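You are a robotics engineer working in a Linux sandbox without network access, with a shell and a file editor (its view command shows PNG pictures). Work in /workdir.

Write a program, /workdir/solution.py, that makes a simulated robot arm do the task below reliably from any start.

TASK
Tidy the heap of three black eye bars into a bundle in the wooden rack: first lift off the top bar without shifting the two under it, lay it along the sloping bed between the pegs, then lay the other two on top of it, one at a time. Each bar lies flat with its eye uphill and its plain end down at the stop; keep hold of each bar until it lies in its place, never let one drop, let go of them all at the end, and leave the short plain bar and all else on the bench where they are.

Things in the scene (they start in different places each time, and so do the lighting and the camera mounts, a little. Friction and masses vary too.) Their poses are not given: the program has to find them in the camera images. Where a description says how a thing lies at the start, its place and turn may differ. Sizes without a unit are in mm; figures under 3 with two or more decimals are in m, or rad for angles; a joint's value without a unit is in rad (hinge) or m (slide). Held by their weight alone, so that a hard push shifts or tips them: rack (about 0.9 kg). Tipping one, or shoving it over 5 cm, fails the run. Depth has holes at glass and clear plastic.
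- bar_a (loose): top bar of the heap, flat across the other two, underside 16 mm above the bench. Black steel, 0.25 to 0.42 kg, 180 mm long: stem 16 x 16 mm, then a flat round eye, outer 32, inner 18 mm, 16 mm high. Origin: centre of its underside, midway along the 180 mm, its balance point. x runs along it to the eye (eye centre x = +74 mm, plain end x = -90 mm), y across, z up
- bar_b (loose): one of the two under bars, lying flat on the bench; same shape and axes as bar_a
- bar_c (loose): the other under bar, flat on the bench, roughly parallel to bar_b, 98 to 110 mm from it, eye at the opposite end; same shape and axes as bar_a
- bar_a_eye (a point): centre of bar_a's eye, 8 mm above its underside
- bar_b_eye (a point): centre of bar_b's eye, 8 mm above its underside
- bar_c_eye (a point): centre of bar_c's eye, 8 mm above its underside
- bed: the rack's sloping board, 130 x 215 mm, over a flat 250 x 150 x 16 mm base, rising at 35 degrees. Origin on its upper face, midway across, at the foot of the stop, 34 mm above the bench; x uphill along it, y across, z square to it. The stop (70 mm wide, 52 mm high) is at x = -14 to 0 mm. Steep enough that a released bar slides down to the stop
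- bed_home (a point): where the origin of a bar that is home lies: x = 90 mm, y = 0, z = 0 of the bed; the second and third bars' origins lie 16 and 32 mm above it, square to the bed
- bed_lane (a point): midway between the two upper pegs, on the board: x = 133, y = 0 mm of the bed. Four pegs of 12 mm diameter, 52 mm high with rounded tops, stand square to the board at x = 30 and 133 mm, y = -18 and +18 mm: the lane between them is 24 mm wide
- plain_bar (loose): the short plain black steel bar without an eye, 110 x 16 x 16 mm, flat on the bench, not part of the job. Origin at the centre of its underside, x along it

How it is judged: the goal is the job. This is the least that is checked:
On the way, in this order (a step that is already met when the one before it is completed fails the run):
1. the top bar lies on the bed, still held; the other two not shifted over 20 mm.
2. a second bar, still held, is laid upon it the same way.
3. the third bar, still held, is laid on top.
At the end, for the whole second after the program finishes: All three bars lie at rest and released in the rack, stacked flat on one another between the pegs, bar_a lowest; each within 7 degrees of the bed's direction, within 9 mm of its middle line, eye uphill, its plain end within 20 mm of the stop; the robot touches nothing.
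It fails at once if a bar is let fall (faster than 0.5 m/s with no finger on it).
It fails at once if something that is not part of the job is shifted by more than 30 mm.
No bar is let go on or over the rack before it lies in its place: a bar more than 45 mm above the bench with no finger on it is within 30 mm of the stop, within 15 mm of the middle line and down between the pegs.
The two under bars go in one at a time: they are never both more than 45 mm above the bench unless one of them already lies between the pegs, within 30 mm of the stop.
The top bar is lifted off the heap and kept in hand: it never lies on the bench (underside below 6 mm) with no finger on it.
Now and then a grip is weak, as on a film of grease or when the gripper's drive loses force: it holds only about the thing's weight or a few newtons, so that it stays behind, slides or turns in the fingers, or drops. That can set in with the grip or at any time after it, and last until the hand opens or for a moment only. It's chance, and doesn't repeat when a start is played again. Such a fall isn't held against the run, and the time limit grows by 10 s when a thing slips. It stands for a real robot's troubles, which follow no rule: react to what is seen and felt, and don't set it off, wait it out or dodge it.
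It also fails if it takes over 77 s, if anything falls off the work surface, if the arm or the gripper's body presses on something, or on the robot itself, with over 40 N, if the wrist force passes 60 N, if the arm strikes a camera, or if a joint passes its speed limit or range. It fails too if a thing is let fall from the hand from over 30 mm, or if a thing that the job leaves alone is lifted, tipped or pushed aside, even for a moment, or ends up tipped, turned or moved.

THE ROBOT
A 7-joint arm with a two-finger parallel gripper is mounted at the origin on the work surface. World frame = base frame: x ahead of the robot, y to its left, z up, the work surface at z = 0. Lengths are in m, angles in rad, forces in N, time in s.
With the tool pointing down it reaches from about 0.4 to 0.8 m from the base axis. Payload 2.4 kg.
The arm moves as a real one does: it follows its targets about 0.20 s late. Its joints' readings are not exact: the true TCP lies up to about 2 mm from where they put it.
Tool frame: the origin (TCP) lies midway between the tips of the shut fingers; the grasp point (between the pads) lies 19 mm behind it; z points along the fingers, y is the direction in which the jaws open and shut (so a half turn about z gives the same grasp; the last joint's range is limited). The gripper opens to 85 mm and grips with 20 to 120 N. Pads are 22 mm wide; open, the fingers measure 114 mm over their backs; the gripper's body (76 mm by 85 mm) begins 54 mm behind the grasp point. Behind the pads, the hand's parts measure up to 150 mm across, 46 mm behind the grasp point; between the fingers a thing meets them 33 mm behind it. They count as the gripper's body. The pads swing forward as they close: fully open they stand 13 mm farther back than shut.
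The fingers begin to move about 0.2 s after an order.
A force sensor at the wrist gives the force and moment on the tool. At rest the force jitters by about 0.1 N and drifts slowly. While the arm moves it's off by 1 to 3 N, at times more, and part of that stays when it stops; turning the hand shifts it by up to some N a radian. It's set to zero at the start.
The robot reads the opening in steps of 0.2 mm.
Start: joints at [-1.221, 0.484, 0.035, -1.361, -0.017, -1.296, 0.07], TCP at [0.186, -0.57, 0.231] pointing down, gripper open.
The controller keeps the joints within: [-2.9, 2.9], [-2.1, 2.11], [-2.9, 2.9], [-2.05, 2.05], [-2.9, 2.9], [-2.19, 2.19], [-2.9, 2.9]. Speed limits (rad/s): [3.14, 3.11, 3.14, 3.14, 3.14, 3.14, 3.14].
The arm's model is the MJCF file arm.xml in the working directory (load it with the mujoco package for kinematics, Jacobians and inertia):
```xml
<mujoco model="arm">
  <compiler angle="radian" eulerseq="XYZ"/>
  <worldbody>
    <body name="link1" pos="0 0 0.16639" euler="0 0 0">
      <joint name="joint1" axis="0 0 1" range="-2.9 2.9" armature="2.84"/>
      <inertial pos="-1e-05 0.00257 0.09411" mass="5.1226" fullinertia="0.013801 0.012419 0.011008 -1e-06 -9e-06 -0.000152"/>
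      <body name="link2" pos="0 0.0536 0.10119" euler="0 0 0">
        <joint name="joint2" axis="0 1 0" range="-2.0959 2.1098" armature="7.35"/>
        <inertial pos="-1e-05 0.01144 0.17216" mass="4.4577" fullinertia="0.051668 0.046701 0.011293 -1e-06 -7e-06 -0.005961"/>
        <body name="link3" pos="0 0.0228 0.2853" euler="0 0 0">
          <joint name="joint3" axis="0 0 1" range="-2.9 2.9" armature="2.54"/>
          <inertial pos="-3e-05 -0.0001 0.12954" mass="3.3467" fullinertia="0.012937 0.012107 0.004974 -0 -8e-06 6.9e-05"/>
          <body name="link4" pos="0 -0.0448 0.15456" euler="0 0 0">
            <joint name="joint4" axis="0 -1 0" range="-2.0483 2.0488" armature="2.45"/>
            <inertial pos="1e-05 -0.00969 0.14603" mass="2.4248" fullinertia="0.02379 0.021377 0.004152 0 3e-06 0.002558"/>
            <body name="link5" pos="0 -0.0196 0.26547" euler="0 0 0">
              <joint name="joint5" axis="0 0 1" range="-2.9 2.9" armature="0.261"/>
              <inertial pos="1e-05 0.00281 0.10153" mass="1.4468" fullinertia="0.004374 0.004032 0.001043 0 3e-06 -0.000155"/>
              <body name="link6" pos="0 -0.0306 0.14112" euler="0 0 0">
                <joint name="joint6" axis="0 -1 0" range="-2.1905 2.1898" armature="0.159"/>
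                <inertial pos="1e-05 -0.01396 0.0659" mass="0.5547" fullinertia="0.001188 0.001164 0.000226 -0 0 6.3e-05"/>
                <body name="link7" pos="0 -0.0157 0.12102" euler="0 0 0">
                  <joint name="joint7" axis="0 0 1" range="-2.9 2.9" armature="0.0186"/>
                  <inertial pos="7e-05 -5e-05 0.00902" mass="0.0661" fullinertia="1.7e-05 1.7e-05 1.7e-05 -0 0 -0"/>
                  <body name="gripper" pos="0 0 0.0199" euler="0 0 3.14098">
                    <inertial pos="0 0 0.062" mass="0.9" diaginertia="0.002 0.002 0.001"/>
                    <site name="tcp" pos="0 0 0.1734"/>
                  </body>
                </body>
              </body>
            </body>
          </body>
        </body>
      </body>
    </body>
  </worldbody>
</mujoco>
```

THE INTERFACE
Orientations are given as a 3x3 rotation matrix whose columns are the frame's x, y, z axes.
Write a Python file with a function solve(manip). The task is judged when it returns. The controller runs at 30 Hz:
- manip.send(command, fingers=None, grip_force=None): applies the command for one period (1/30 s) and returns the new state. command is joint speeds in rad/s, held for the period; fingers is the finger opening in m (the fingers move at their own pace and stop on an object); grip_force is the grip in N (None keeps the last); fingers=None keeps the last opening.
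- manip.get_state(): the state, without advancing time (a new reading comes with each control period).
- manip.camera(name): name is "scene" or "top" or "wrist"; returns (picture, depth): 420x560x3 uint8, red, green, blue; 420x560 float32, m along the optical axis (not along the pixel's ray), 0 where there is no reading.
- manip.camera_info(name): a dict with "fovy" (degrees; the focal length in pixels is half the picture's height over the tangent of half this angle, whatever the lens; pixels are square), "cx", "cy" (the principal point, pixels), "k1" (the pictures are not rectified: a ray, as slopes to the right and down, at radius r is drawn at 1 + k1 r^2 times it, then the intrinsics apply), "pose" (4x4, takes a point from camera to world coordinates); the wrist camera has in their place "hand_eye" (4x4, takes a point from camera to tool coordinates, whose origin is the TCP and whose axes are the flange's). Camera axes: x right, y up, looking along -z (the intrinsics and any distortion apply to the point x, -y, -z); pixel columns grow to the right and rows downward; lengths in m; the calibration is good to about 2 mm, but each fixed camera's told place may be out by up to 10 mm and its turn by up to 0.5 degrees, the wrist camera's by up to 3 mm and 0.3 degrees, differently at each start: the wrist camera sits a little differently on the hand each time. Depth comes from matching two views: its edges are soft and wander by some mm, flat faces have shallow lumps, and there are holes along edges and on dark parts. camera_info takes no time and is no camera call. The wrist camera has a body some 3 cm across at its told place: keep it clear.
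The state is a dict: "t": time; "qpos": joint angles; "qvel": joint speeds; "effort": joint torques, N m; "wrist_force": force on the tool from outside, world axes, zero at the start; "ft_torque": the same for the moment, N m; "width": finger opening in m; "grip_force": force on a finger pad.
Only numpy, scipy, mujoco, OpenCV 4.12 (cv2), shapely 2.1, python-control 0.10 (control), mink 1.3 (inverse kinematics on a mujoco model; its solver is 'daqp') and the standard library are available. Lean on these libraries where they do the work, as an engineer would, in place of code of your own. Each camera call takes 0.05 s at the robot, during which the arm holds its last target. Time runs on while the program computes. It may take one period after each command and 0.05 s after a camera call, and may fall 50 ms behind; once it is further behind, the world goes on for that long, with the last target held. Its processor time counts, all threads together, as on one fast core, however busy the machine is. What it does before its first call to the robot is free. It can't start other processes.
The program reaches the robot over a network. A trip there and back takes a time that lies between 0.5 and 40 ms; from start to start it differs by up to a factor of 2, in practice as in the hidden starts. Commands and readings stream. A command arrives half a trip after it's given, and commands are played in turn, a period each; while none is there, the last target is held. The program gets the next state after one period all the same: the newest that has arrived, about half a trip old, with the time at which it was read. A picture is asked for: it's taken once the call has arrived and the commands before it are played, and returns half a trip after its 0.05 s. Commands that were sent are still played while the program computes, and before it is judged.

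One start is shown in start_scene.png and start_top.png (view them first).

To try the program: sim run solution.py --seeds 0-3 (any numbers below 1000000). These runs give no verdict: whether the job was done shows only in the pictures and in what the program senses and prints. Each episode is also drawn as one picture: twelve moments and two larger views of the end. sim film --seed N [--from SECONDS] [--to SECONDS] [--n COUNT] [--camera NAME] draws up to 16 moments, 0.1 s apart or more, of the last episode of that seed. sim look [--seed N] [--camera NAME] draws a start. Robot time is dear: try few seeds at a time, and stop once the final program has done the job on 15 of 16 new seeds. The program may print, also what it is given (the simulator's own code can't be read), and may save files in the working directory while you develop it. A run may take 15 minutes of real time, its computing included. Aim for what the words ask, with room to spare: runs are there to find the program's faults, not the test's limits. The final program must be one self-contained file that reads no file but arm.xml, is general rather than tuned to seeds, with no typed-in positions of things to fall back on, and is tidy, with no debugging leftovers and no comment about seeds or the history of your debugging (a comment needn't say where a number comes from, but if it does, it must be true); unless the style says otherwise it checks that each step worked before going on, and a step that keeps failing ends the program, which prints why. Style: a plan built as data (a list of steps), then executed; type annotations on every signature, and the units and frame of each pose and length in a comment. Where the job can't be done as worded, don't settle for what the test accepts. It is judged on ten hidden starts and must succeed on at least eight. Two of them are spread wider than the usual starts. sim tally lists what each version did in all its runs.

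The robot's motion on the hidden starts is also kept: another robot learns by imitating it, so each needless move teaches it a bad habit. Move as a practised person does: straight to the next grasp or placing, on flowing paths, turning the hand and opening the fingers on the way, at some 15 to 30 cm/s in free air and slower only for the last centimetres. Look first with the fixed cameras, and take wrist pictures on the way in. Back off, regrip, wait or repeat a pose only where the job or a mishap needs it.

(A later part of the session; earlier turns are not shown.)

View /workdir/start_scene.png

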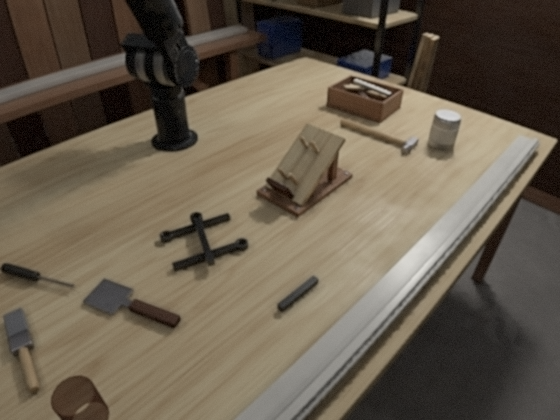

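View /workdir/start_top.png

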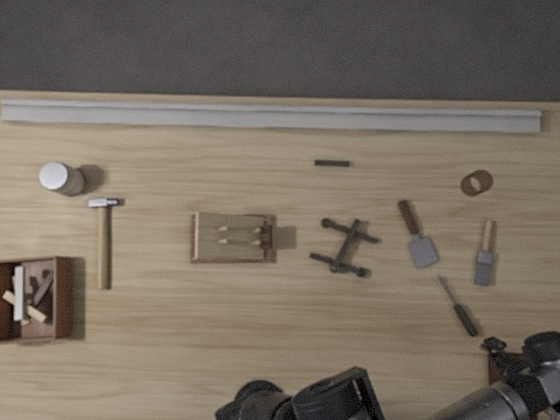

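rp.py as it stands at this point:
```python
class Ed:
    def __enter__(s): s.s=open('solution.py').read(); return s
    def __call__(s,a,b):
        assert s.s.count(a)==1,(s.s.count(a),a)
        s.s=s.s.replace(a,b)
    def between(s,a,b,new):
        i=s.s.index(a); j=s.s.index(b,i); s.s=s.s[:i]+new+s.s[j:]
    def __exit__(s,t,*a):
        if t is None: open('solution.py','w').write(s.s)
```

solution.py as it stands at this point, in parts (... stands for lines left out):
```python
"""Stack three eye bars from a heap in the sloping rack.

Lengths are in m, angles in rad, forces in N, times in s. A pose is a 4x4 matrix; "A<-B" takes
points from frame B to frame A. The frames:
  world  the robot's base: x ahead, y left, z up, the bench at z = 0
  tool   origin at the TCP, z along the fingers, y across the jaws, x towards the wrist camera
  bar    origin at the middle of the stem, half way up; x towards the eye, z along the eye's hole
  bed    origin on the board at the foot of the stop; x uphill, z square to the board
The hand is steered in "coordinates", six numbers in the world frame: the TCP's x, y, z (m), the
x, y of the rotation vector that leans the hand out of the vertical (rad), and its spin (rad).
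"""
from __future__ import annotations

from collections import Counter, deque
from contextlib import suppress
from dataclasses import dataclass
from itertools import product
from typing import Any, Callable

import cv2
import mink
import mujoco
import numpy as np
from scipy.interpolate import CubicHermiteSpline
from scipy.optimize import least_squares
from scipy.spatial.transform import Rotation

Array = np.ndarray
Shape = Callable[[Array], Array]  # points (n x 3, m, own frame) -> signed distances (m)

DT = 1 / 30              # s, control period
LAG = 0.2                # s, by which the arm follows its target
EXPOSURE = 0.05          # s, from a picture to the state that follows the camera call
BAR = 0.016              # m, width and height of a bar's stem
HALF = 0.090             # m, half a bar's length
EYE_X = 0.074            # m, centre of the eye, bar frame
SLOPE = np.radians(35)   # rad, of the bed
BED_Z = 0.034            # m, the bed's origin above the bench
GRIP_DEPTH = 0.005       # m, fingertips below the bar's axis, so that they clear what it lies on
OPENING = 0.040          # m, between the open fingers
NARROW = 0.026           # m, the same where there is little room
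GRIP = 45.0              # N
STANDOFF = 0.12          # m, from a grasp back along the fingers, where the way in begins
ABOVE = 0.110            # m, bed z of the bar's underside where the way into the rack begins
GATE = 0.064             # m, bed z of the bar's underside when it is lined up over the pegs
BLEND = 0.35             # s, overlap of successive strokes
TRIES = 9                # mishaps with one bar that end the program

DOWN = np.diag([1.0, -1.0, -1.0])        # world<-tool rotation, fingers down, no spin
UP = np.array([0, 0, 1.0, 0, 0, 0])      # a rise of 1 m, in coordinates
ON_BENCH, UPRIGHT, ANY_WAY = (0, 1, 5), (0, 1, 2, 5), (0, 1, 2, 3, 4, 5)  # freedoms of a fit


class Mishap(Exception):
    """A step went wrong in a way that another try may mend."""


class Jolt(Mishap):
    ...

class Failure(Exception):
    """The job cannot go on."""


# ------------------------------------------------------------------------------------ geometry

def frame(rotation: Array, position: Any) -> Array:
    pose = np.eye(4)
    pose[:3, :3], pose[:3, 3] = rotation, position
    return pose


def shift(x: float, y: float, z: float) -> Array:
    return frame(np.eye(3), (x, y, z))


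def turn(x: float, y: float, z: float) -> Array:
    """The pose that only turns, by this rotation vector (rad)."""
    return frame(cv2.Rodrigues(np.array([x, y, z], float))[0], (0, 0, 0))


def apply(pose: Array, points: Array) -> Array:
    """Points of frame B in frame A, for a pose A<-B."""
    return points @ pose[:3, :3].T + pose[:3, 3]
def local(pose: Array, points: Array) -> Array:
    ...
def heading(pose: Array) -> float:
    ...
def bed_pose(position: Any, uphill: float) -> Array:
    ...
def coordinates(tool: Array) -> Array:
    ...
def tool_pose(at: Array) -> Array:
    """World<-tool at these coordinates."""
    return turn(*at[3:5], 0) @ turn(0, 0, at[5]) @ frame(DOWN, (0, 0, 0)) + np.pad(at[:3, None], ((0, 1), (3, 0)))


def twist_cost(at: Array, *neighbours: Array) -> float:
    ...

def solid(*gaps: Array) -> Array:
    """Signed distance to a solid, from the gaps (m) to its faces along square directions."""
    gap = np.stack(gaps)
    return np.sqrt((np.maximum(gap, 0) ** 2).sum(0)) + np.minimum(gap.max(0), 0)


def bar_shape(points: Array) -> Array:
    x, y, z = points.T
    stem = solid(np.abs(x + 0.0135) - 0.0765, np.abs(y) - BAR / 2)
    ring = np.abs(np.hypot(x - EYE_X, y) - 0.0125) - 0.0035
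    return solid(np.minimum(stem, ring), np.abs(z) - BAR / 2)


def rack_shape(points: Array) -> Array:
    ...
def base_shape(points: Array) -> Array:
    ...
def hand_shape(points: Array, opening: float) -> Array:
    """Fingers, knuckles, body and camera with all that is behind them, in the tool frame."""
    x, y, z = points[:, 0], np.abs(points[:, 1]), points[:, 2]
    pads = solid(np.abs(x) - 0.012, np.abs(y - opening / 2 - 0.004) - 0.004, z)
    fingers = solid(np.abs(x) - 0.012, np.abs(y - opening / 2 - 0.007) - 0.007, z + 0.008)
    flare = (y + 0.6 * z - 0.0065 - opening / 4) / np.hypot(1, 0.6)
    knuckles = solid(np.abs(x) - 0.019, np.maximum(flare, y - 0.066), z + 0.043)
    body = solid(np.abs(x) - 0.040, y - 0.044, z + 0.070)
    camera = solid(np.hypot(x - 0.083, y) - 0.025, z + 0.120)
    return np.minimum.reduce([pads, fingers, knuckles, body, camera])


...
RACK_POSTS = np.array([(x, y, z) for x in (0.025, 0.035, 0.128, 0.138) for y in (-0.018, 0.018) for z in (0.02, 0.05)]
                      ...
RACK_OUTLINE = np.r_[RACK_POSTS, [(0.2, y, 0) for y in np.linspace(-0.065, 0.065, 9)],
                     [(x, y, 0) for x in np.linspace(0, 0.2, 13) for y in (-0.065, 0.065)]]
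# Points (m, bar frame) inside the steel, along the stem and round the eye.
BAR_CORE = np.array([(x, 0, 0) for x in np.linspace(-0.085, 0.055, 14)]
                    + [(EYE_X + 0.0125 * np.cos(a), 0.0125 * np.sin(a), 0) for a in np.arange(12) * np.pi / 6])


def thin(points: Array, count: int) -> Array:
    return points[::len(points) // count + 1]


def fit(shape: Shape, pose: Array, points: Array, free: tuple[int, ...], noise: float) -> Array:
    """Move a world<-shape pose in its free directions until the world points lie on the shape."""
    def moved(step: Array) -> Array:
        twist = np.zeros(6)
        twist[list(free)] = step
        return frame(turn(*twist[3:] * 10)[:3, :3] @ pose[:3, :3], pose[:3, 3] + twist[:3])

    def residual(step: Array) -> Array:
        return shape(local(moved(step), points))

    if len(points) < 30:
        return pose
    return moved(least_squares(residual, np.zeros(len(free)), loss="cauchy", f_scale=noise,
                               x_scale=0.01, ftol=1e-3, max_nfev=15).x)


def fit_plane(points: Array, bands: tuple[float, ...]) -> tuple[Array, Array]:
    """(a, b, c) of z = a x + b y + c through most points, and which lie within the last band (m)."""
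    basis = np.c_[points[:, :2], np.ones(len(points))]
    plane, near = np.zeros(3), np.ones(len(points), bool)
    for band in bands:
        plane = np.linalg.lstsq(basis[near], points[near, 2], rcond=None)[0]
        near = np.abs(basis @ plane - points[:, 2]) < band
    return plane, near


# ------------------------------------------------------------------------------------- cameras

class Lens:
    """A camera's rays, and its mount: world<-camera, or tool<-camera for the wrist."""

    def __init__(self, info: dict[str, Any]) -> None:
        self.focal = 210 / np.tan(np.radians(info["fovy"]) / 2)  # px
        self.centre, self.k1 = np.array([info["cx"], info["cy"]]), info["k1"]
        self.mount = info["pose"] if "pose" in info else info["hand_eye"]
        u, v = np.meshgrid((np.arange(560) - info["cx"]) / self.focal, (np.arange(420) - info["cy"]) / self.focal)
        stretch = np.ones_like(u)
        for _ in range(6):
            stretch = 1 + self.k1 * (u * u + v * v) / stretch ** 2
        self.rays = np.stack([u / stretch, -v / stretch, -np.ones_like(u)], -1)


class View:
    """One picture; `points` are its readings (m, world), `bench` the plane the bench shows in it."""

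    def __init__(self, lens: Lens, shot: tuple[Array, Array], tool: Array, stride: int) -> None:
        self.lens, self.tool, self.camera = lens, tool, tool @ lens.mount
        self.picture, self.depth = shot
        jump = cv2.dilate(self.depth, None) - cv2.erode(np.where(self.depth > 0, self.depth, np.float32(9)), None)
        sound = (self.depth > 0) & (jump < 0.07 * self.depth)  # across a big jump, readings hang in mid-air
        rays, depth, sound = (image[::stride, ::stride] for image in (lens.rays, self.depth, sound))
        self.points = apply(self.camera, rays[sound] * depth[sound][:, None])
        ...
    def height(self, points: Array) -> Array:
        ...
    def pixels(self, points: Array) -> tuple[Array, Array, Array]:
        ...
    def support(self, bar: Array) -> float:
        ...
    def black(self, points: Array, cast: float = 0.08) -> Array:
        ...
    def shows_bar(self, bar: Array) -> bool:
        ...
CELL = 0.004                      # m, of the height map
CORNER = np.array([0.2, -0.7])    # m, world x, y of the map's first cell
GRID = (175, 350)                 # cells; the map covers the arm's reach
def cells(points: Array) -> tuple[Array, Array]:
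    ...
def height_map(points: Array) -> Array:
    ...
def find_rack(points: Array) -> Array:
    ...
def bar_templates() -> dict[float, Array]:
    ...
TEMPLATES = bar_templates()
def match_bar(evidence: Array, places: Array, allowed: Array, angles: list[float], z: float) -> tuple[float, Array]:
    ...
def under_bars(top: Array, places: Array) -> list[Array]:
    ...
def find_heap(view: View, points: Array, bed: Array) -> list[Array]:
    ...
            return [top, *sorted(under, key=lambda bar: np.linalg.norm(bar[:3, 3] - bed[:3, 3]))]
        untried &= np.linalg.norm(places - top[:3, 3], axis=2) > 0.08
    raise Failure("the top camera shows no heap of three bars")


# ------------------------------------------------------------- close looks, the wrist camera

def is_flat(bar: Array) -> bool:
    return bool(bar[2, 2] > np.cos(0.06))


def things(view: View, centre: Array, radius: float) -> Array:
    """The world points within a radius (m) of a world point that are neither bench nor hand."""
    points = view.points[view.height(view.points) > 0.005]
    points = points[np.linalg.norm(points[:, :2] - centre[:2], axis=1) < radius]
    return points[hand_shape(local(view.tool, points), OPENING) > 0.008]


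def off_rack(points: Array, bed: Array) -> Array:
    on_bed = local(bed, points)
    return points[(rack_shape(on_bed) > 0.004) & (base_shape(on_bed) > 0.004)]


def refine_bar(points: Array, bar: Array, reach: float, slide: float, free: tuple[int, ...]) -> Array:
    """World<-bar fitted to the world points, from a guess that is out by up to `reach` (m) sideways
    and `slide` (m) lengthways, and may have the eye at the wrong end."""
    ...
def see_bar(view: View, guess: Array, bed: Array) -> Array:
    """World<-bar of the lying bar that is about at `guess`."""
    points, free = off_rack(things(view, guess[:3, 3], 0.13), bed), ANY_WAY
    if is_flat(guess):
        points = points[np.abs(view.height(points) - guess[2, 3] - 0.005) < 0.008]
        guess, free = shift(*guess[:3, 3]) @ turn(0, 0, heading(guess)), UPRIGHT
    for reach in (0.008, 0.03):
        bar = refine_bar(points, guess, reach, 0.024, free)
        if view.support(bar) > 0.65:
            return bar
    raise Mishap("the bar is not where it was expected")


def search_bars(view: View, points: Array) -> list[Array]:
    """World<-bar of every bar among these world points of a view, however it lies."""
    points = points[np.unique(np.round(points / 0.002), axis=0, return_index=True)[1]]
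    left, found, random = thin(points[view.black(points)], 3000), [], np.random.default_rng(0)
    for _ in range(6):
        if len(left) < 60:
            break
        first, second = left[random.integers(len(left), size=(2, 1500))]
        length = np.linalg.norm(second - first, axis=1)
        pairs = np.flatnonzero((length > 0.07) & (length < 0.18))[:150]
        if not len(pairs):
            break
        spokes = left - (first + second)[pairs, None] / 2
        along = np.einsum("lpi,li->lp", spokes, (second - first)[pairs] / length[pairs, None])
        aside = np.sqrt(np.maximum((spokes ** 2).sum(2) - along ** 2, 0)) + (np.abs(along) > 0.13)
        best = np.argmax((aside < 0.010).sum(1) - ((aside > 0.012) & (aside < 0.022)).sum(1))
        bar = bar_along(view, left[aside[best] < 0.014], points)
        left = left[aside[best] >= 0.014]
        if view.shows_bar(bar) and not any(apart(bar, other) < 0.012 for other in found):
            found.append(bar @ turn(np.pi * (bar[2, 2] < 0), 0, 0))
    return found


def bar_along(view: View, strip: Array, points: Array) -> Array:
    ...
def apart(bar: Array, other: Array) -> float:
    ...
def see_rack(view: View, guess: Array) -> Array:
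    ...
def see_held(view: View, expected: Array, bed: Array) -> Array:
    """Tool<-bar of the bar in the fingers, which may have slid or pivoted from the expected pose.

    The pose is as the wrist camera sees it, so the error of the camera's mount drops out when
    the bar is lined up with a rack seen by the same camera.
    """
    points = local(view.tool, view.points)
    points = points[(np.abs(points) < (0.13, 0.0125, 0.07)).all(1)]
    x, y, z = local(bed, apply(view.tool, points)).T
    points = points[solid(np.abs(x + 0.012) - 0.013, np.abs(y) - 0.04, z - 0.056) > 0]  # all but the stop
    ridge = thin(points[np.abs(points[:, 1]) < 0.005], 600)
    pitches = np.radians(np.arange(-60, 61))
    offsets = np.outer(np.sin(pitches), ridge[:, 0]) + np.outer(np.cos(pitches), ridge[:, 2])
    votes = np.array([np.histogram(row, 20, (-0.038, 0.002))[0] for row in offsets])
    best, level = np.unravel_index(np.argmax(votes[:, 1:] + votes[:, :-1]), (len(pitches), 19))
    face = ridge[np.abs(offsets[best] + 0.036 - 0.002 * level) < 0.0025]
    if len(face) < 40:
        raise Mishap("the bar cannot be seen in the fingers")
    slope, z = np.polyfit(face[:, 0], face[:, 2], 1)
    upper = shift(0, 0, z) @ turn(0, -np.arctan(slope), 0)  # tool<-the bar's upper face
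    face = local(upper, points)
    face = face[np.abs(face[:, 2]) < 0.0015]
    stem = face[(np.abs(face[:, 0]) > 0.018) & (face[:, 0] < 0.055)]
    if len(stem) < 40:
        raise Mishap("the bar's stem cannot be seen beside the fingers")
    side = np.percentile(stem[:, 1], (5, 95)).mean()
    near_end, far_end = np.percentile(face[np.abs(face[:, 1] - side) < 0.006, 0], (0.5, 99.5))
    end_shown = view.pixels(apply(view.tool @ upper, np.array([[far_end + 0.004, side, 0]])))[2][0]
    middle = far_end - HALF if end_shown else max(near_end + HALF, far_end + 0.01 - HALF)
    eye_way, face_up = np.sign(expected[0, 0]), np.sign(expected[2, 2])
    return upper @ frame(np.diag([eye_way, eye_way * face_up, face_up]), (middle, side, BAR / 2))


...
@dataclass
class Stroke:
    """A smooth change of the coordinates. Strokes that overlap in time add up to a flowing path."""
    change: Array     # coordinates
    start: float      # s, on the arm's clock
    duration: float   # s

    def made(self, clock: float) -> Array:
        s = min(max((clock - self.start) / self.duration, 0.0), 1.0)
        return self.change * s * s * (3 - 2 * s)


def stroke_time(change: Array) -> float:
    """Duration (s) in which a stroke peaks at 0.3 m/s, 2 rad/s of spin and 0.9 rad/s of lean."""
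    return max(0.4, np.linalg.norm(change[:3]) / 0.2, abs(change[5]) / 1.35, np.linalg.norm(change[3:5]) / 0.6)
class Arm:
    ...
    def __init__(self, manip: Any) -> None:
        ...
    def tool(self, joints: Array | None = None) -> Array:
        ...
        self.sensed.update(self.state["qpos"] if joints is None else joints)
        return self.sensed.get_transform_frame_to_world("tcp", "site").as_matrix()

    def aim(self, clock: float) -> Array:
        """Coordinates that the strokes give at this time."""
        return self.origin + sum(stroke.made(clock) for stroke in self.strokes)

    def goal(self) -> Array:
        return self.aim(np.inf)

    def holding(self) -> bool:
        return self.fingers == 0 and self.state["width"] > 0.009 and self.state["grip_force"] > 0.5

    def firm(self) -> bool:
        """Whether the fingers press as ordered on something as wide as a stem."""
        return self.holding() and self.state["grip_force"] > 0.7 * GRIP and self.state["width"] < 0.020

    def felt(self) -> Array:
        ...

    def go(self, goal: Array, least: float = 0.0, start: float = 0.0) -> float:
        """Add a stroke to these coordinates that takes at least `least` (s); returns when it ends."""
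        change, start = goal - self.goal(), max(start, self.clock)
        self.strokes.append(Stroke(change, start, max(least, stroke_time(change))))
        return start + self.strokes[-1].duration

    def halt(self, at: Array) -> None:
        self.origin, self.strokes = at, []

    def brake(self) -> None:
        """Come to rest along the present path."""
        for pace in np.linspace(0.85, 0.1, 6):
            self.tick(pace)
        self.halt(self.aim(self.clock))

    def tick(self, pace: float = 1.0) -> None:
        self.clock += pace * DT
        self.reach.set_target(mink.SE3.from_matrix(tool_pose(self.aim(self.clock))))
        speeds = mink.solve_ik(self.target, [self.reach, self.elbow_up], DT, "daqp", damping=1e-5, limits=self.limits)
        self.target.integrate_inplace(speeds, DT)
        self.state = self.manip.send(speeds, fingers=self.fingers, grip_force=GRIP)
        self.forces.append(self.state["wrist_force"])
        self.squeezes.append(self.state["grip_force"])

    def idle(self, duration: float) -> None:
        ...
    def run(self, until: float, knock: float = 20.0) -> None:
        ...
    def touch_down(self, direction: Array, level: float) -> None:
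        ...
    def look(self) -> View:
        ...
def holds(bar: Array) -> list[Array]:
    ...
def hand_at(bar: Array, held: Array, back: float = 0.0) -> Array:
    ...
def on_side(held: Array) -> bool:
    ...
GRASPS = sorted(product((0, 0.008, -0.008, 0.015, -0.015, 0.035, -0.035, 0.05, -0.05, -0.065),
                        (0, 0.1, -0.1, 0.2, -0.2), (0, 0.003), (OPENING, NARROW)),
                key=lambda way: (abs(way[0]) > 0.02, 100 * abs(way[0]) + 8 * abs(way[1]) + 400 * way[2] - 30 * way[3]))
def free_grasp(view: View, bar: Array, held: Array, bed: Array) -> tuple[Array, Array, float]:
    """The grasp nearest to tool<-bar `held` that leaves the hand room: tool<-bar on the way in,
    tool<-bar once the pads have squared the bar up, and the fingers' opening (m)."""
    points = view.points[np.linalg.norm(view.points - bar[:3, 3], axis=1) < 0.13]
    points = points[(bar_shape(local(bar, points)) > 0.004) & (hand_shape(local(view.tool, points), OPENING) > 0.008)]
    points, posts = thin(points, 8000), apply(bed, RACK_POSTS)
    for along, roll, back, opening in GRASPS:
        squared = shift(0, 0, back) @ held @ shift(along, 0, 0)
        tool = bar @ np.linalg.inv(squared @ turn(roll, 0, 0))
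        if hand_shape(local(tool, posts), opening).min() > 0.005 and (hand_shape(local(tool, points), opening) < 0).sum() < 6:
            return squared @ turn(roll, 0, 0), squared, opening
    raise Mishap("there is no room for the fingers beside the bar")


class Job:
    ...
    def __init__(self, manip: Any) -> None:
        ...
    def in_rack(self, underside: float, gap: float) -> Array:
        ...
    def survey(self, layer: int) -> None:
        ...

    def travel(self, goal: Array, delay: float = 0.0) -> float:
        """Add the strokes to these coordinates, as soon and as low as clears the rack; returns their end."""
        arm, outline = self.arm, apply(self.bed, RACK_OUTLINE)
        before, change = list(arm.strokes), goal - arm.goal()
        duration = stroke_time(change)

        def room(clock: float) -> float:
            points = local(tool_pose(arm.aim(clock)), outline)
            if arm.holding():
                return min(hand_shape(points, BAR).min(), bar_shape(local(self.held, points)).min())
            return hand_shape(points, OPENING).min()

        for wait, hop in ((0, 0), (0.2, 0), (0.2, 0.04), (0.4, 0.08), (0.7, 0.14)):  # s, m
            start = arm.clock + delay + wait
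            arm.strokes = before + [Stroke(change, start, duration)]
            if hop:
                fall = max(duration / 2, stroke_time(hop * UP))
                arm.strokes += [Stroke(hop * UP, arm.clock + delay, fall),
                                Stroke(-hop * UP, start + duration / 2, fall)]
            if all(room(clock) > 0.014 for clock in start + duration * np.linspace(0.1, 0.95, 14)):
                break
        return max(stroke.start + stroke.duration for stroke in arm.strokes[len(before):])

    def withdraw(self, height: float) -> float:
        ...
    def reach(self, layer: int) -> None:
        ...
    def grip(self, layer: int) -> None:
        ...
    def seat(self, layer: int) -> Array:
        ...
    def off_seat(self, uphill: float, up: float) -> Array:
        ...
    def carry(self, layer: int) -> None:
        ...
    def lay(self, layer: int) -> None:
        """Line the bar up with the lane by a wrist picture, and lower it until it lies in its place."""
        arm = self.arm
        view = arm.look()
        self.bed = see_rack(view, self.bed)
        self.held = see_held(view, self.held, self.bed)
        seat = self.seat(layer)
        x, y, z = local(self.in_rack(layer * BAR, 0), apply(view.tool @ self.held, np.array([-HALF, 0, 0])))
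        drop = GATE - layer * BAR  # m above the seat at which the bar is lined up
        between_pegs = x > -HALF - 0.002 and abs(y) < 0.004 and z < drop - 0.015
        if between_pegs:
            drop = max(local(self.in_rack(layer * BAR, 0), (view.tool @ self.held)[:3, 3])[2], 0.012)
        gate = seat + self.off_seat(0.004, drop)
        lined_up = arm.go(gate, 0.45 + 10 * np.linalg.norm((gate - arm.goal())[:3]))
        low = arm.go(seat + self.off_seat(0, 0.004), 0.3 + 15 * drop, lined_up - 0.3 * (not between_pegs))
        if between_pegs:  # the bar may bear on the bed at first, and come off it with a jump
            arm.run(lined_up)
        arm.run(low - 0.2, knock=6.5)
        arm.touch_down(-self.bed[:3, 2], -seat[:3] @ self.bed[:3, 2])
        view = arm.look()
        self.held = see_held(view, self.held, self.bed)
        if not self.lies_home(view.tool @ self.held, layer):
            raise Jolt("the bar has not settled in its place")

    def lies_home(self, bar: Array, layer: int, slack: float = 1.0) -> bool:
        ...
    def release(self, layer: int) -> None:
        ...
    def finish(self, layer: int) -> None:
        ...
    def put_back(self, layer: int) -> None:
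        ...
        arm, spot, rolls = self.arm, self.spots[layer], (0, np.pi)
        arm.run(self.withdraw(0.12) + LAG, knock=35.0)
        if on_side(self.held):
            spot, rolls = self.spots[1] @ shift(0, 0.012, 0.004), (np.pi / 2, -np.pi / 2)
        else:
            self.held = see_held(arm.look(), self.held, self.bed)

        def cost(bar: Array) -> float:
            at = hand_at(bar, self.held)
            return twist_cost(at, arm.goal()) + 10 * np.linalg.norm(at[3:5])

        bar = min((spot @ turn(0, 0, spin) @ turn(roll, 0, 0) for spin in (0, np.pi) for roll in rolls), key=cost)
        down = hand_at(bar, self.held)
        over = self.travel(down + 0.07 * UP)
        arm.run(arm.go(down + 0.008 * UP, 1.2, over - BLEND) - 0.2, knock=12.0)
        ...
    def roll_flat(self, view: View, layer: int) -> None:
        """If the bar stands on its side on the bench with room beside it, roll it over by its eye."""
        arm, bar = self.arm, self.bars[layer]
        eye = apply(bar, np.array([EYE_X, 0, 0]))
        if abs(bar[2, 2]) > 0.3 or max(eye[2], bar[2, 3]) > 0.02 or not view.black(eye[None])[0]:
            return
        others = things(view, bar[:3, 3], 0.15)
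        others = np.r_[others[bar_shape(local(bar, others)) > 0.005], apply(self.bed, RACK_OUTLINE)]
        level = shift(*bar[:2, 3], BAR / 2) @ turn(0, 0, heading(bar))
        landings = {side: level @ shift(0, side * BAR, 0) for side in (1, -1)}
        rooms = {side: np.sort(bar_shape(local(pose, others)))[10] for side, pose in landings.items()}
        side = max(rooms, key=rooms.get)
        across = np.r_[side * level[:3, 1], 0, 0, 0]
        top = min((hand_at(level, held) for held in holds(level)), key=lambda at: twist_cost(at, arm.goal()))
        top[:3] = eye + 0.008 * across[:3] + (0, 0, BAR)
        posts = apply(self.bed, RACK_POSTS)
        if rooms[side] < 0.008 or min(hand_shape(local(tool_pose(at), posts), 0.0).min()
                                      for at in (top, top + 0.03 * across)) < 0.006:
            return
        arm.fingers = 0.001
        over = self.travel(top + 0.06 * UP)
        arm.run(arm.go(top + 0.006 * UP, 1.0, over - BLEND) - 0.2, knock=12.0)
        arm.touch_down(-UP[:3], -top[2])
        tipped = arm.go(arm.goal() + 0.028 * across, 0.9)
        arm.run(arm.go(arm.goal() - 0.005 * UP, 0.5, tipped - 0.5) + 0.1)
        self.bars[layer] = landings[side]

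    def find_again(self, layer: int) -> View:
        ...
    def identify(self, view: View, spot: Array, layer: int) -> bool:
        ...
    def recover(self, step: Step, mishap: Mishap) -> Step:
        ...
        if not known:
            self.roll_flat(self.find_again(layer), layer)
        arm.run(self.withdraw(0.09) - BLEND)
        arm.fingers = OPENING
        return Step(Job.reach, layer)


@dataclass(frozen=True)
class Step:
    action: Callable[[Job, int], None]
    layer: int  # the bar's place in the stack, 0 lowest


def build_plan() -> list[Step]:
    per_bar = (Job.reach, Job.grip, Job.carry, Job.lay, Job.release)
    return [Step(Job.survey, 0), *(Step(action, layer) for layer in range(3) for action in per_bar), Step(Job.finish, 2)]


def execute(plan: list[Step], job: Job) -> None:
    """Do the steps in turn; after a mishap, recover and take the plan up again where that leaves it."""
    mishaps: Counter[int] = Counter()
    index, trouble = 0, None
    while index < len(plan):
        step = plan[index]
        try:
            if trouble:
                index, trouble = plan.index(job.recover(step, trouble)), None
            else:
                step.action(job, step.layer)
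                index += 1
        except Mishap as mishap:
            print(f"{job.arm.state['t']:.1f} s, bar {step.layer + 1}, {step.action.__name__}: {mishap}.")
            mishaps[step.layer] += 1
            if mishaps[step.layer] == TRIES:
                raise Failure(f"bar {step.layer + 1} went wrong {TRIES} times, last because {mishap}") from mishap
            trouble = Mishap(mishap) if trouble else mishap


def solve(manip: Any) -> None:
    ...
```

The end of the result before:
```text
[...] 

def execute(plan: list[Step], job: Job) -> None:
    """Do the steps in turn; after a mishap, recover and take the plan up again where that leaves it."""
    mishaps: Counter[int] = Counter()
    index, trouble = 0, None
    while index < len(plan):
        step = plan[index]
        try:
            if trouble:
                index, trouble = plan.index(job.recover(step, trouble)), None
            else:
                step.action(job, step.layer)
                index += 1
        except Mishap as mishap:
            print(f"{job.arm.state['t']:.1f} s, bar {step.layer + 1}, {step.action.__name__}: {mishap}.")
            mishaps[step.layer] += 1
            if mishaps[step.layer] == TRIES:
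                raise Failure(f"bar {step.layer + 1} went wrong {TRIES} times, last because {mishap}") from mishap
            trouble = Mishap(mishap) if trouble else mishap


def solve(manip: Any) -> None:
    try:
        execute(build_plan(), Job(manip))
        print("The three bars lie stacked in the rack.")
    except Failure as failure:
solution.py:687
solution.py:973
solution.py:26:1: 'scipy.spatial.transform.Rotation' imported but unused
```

```bash
cd /workdir; python - <<'E'
from rp import Ed
with Ed() as r:
    r("from scipy.spatial.transform import Rotation\n","")
    r("origin at the middle of the stem, half way up;","origin midway along the bar, half way up;")
    r("ON_BENCH, UPRIGHT, ANY_WAY = (0, 1, 5), (0, 1, 2, 5), (0, 1, 2, 3, 4, 5)  # freedoms of a fit","# The freedoms of a fit: 0 to 2 shift along the world's x, y, z, and 3 to 5 turn about them.\nON_BENCH, UPRIGHT, ANY_WAY = (0, 1, 5), (0, 1, 2, 5), (0, 1, 2, 3, 4, 5)")
    r("position: Any) -> Array:\n    pose = np.eye(4)",'position: Any) -> Array:\n    """The pose A<-B, from B\'s axes and origin (m) in frame A."""\n    pose = np.eye(4)')
    r("z: float) -> Array:\n    return frame(np.eye(3)",'z: float) -> Array:\n    """The pose that only shifts, by this vector (m)."""\n    return frame(np.eye(3)')
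    r("return turn(*at[3:5], 0) @ turn(0, 0, at[5]) @ frame(DOWN, (0, 0, 0)) + np.pad(at[:3, None], ((0, 1), (3, 0)))","return frame((turn(*at[3:5], 0) @ turn(0, 0, at[5]))[:3, :3] @ DOWN, at[:3])")
    r("def bar_shape(points: Array) -> Array:\n",'def bar_shape(points: Array) -> Array:\n    """Stem and eye, in the bar frame."""\n')
    r("with all that is behind them, in the tool frame.","with all that is behind them, at an opening (m), in the tool frame.")
    r("def thin(points: Array, count: int) -> Array:\n",'def thin(points: Array, count: int) -> Array:\n    """An even sample of at most `count` points."""\n')
    r('''    """Move a world<-shape pose in its free directions until the world points lie on the shape."""''','''    """Move a world<-shape pose in its free directions until the world points lie on the shape;
    points farther off than `noise` (m) count for little."""''')
    r('''`bench` the plane the bench shows in it."""''','''`bench` the plane the bench shows in it.

    `tool` is world<-tool when it was taken, or the identity for a fixed camera.
    """''')
    r("def is_flat(bar: Array) -> bool:\n",'def is_flat(bar: Array) -> bool:\n    """Whether a world<-bar pose is level."""\n')
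    r("def off_rack(points: Array, bed: Array) -> Array:\n",'def off_rack(points: Array, bed: Array) -> Array:\n    """The world points that are no part of the rack at world<-bed."""\n')
    r('''    """World<-bar of the lying bar that is about at `guess`."""''','''    """World<-bar of the lying bar that is about at the world<-bar `guess`."""''')
    r("    for _ in range(6):\n        if len(left) < 60:","    for _ in range(6):  # each round takes out the slimmest long strip of black points\n        if len(left) < 60:")
    r("    pitches = np.radians(np.arange(-60, 61))\n","    pitches = np.radians(np.arange(-60, 61))  # the upper face is the line in x, z that gets most votes\n")
    r("    def made(self, clock: float) -> Array:\n",'    def made(self, clock: float) -> Array:\n        """The part of the change that is made by this time (s)."""\n')
    r("    def goal(self) -> Array:\n",'    def goal(self) -> Array:\n        """Coordinates at which the strokes end."""\n')
    r("    def holding(self) -> bool:\n",'    def holding(self) -> bool:\n        """Whether the fingers are ordered shut and something keeps them apart."""\n')
    r("    def halt(self, at: Array) -> None:\n",'    def halt(self, at: Array) -> None:\n        """Drop all strokes and hold these coordinates."""\n')
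    r("    def tick(self, pace: float = 1.0) -> None:\n",'    def tick(self, pace: float = 1.0) -> None:\n        """Play one control period, at this share of the strokes\' speed."""\n')
    r('''        """Add the strokes to these coordinates, as soon and as low as clears the rack; returns their end."""''','''        """Add strokes to these coordinates, after `delay` (s) as soon and as low as clears the rack;
        returns when they end."""''')
    r("        def room(clock: float) -> float:\n",'        def room(clock: float) -> float:\n            """Between the rack and the hand with its bar (m), at this time (s)."""\n')
    r("        x, y, z = local(self.in_rack(layer * BAR, 0), apply(view.tool @ self.held, np.array([-HALF, 0, 0])))\n","        bar = np.linalg.inv(self.in_rack(layer * BAR, 0)) @ view.tool @ self.held  # its place<-bar\n        x, y, z = apply(bar, np.array([-HALF, 0, 0]))  # m, the plain end\n")
    r("max(local(self.in_rack(layer * BAR, 0), (view.tool @ self.held)[:3, 3])[2], 0.012)","max(bar[2, 3], 0.012)")
    r("        def cost(bar: Array) -> float:\n",'        def cost(bar: Array) -> float:\n            """Of the spin and lean (rad) with which the hand would lay down this world<-bar."""\n')
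    r('''        """If the bar stands on its side on the bench with room beside it, roll it over by its eye."""''','''        """If the bar stands on its side on the bench with room beside it, roll it flat: the shut
        fingertips press on top of its eye and draw it sideways."""''')
    r("""        top[:3] = eye + 0.008 * across[:3] + (0, 0, BAR)
        posts = apply(self.bed, RACK_POSTS)
        if rooms[side] < 0.008 or min(hand_shape(local(tool_pose(at), posts), 0.0).min()
                                      for at in (top, top + 0.03 * across)) < 0.006:
""","""        top[:3] = eye + 0.008 * across[:3] + (0, 0, BAR)
        posts = apply(self.bed, RACK_POSTS)
        hand_room = min(hand_shape(local(tool_pose(at), posts), 0.0).min() for at in (top, top + 0.03 * across))
        if rooms[side] < 0.008 or hand_room < 0.006:
""")
    r("""        if blocking""" if False else """        if hand_shape(local(tool, posts), opening).min() > 0.005 and (hand_shape(local(tool, points), opening) < 0).sum() < 6:
""","""        clears_rack = hand_shape(local(tool, posts), opening).min() > 0.005
        if clears_rack and (hand_shape(local(tool, points), opening) < 0).sum() < 6:
""")
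    r.between("@dataclass(frozen=True)","def execute",'''@dataclass(frozen=True)
class Step:
    """One action of the job, for one bar."""
    action: Callable[[Job, int], None]
    layer: int  # the bar's place in the stack, 0 lowest


def build_plan() -> list[Step]:
    """Look, move the three bars one by one, and come to rest."""
    per_bar = (Job.reach, Job.grip, Job.carry, Job.lay, Job.release)
    moves = [Step(action, layer) for layer in range(3) for action in per_bar]
    return [Step(Job.survey, 0), *moves, Step(Job.finish, 2)]


''')
    r("            trouble = Mishap(mishap) if trouble else mishap","            trouble = Mishap(mishap) if trouble else mishap  # a jolt during a recovery calls for a full one")
E
python -m pyflakes solution.py; awk 'length>120{print FILENAME":"FNR}' solution.py; sim run solution.py --seeds 200-207 | grep -v drawn
```

```text
seed 200: ran (26.37 s, 0.14 s of it while the program computed)
  peaks (forces smoothed over 0.04 s; joint_speed as a share of its limit): {'wrist_N': 14.47, 'joint_speed': 0.57}
  printed:
    The three bars lie stacked in the rack.
seed 201: ran (26.77 s, 0.15 s of it while the program computed)
  peaks (forces smoothed over 0.04 s; joint_speed as a share of its limit): {'wrist_N': 16.42, 'joint_speed': 0.49}
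  printed:
    The three bars lie stacked in the rack.
seed 202: ran (29.49 s, 0.17 s of it while the program computed)
  peaks (forces smoothed over 0.04 s; joint_speed as a share of its limit): {'wrist_N': 16.56, 'joint_speed': 0.6}
  printed:
    12.8 s, bar 2, carry: the bar slipped out.
    23.9 s, bar 3, carry: the grip gave way for a moment.
    The three bars lie stacked in the rack.
seed 203: ran (25.27 s, 0.15 s of it while the program computed)
  peaks (forces smoothed over 0.04 s; joint_speed as a share of its limit): {'wrist_N': 13.66, 'joint_speed': 0.59}
  printed:
    The three bars lie stacked in the rack.
seed 204: ran (26.98 s, 0.09 s of it while the program computed)
  peaks (forces smoothed over 0.04 s; joint_speed as a share of its limit): {'wrist_N': 15.78, 'joint_speed': 0.62}
  printed:
    The three bars lie stacked in the rack.
seed 205: ran (29.71 s, 0.2 s of it while the program computed)
  peaks (forces smoothed over 0.04 s; joint_speed as a share of its limit): {'wrist_N': 15.06, 'joint_speed': 0.47}
  printed:
    24.8 s, bar 3, carry: the grip gave way for a moment.
    The three bars lie stacked in the rack.
seed 206: ran (26.01 s, 0.12 s of it while the program computed)
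  peaks (forces smoothed over 0.04 s; joint_speed as a share of its limit): {'wrist_N': 12.48, 'joint_speed': 0.61}
  printed:
    The three bars lie stacked in the rack.
seed 207: ran (29.51 s, 0.12 s of it while the program computed)
  peaks (forces smoothed over 0.04 s; joint_speed as a share of its limit): {'wrist_N': 12.64, 'joint_speed': 0.41}
  printed:
    The three bars lie stacked in the rack.
8 run
```

```bash
cd /workdir; sim run solution.py --seeds 208-215 | grep -v drawn; python - <<'E'
import cv2,glob,numpy as np,os
ims=[]
for s in range(200,216):
    f=max(glob.glob(f'pics/film_*_{s}.png'),key=os.path.getmtime); im=cv2.imread(f)[675:]
    ims.append(np.hstack([im[:,170:430],im[90:330,720:1100].copy() if 0 else cv2.resize(im[:,600:],(600,450))[:,80:520]]))
im=np.vstack([np.hstack(ims[i:i+4]) for i in range(0,16,4)]); cv2.imwrite('m.png',cv2.resize(im,None,fx=.72,fy=.72,interpolation=cv2.INTER_AREA))
E
```

View /workdir/m.png

```text
seed 208: ran (30.53 s, 0.12 s of it while the program computed)
  peaks (forces smoothed over 0.04 s; joint_speed as a share of its limit): {'wrist_N': 13.83, 'joint_speed': 0.6}
  printed:
    13.3 s, bar 2, carry: the bar slipped out.
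    The three bars lie stacked in the rack.
seed 209: ran (26.71 s, 0.15 s of it while the program computed)
  peaks (forces smoothed over 0.04 s; joint_speed as a share of its limit): {'wrist_N': 14.05, 'joint_speed': 0.67}
  printed:
    5.0 s, bar 1, carry: the grip gave way for a moment.
    15.2 s, bar 2, lay: the grip gave way for a moment.
    The three bars lie stacked in the rack.
seed 210: ran (27.25 s, 0.12 s of it while the program computed)
  peaks (forces smoothed over 0.04 s; joint_speed as a share of its limit): {'wrist_N': 15.91, 'joint_speed': 0.65}
  printed:
    The three bars lie stacked in the rack.
seed 211: ran (29.67 s, 0.15 s of it while the program computed)
  peaks (forces smoothed over 0.04 s; joint_speed as a share of its limit): {'wrist_N': 10.95, 'joint_speed': 0.52}
  printed:
    The three bars lie stacked in the rack.
seed 212: ran (25.22 s, 0.13 s of it while the program computed)
  peaks (forces smoothed over 0.04 s; joint_speed as a share of its limit): {'wrist_N': 15.92, 'joint_speed': 0.63}
  printed:
    The three bars lie stacked in the rack.
seed 213: ran (30.62 s, 0.14 s of it while the program computed)
  peaks (forces smoothed over 0.04 s; joint_speed as a share of its limit): {'wrist_N': 15.87, 'joint_speed': 0.6}
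  printed:
    4.3 s, bar 1, carry: the bar slipped out.
    The three bars lie stacked in the rack.
seed 214: ran (30.02 s, 0.08 s of it while the program computed)
  peaks (forces smoothed over 0.04 s; joint_speed as a share of its limit): {'wrist_N': 16.65, 'joint_speed': 0.61}
  printed:
    5.0 s, bar 1, carry: the bar slipped out.
    11.1 s, bar 1, lay: the bar has not settled in its place.
    The three bars lie stacked in the rack.
seed 215: ran (28.91 s, 0.13 s of it while the program computed)
  peaks (forces smoothed over 0.04 s; joint_speed as a share of its limit): {'wrist_N': 11.74, 'joint_speed': 0.52}
  printed:
    13.5 s, bar 2, carry: the grip gave way for a moment.
    The three bars lie stacked in the rack.
8 run
```

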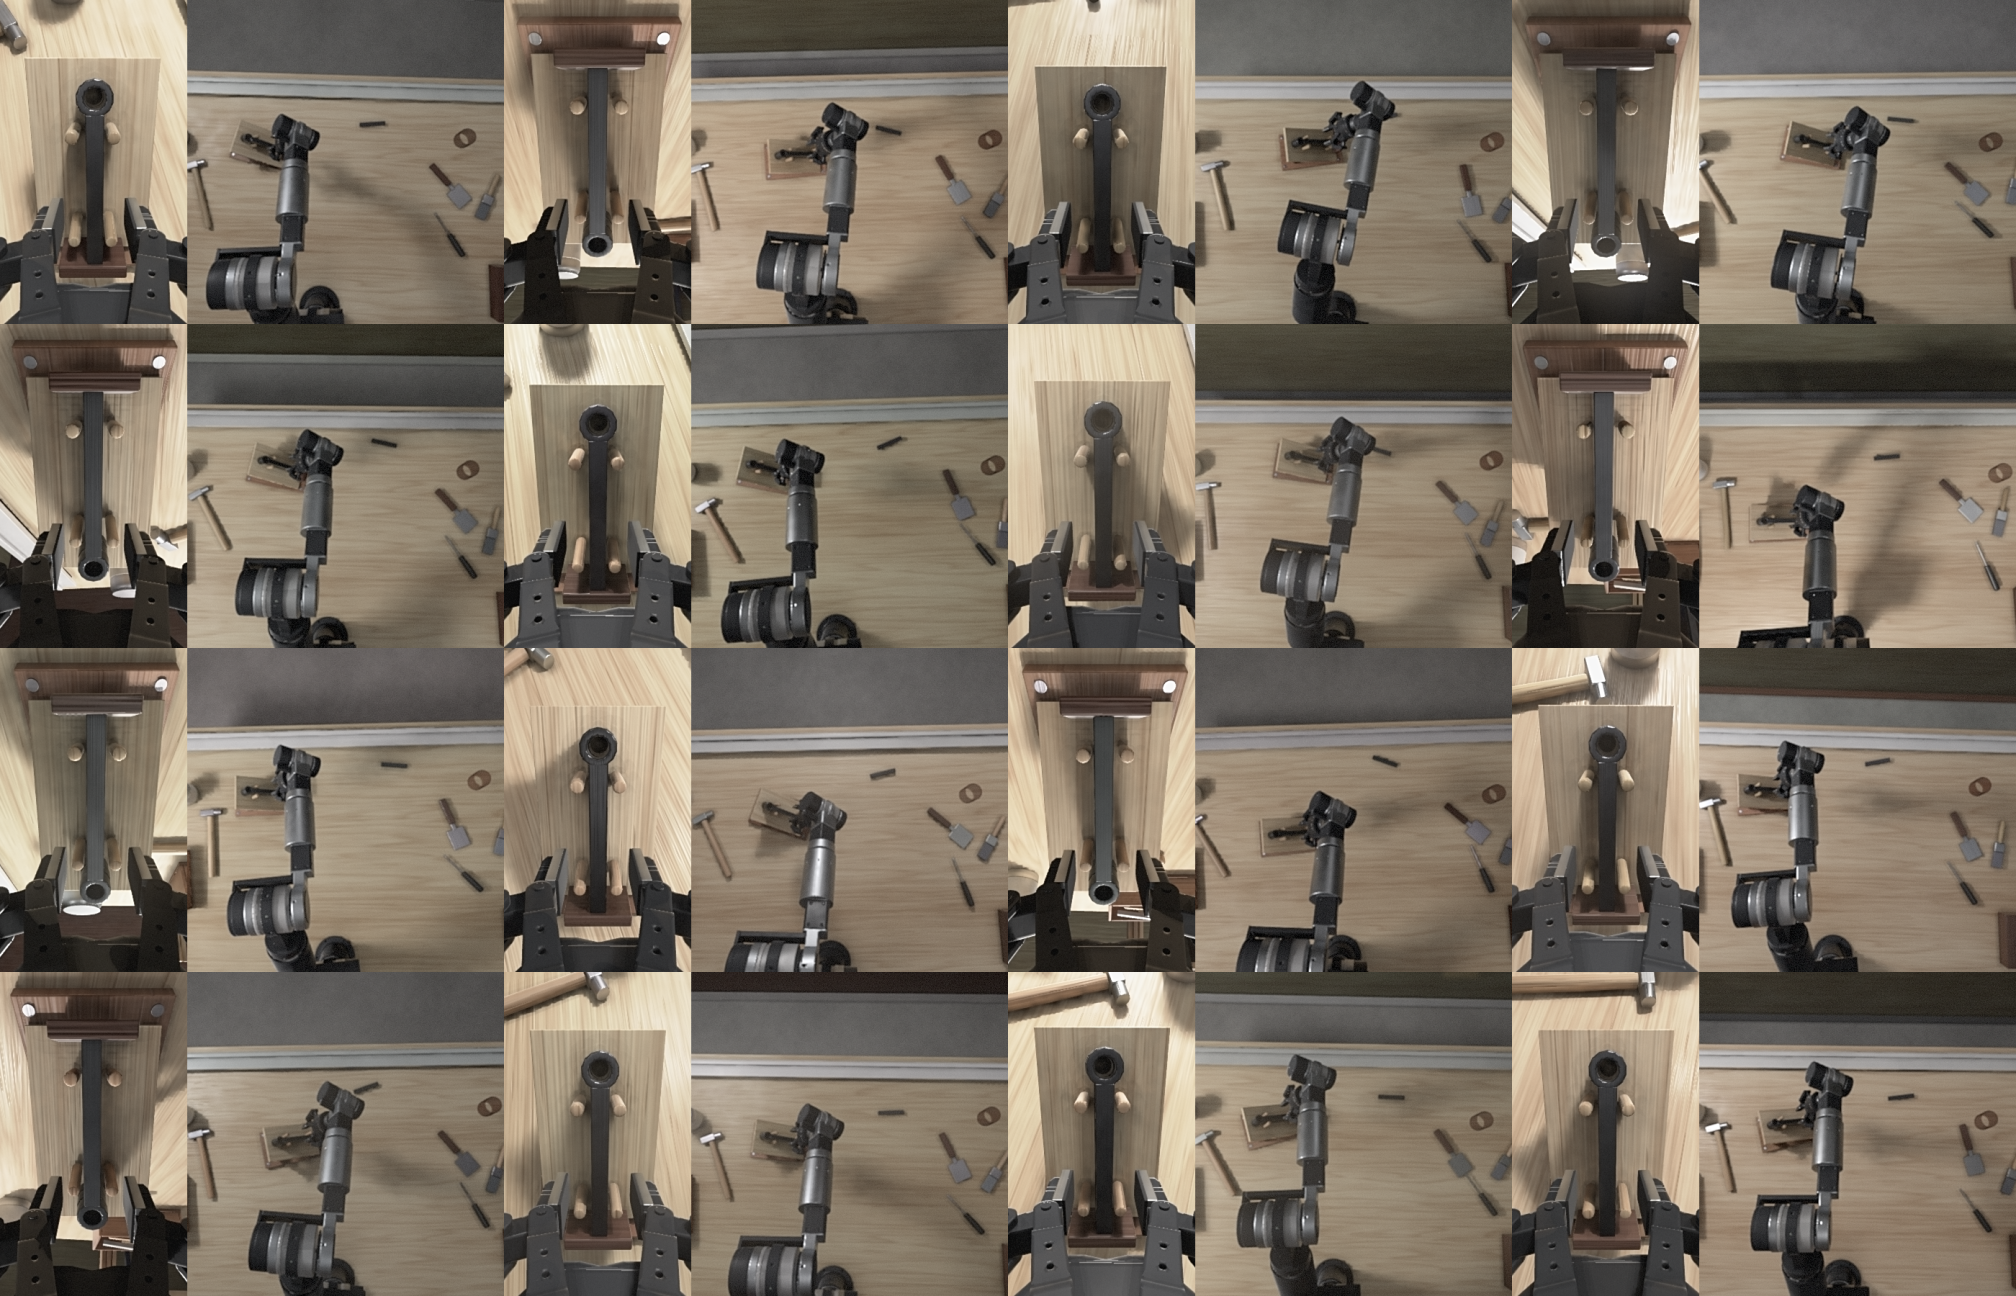

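```bash
cd /workdir; sim tally | tail -8; rm -rf data __pycache__ cap.py dev.py lg.py p1.py pl.py rp.py t[1-8].py util.py v.py vv.py m.png m2.png; ls
```

```text
version 2, cap.py: 11 runs, on seeds 1-11; peak wrist force 0 N, highest fall 0 mm, largest shift of a thing to be left alone 0 mm
version 3, dev.py: 1 runs, on seeds 1; peak wrist force 18 N, highest fall 0 mm, largest shift of a thing to be left alone 0 mm
version 4, dev.py: 4 runs, on seeds 0-3; peak wrist force 18 N, highest fall 0 mm, largest shift of a thing to be left alone 0 mm
version 5, dev.py: 8 runs, on seeds 4-11; peak wrist force 41 N, highest fall 2 mm, largest shift of a thing to be left alone 0 mm
version 6, dev.py: 8 runs, on seeds 12-15; peak wrist force 23 N, highest fall 69 mm, largest shift of a thing to be left alone 0 mm
version 7, dev.py: 10 runs, on seeds 12,14,16-23; peak wrist force 60 N, highest fall 86 mm, largest shift of a thing to be left alone 22 mm
version 8, dev.py: 12 runs, on seeds 19,22-24,100-107; peak wrist force 32 N, highest fall 84 mm, largest shift of a thing to be left alone 0 mm
version 9, solution.py as it stands: 16 runs, on seeds 200-215; peak wrist force 17 N, highest fall 0 mm, largest shift of a thing to be left alone 0 mm
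arm.xml
pics
solution.py
start_scene.png
start_top.png
```

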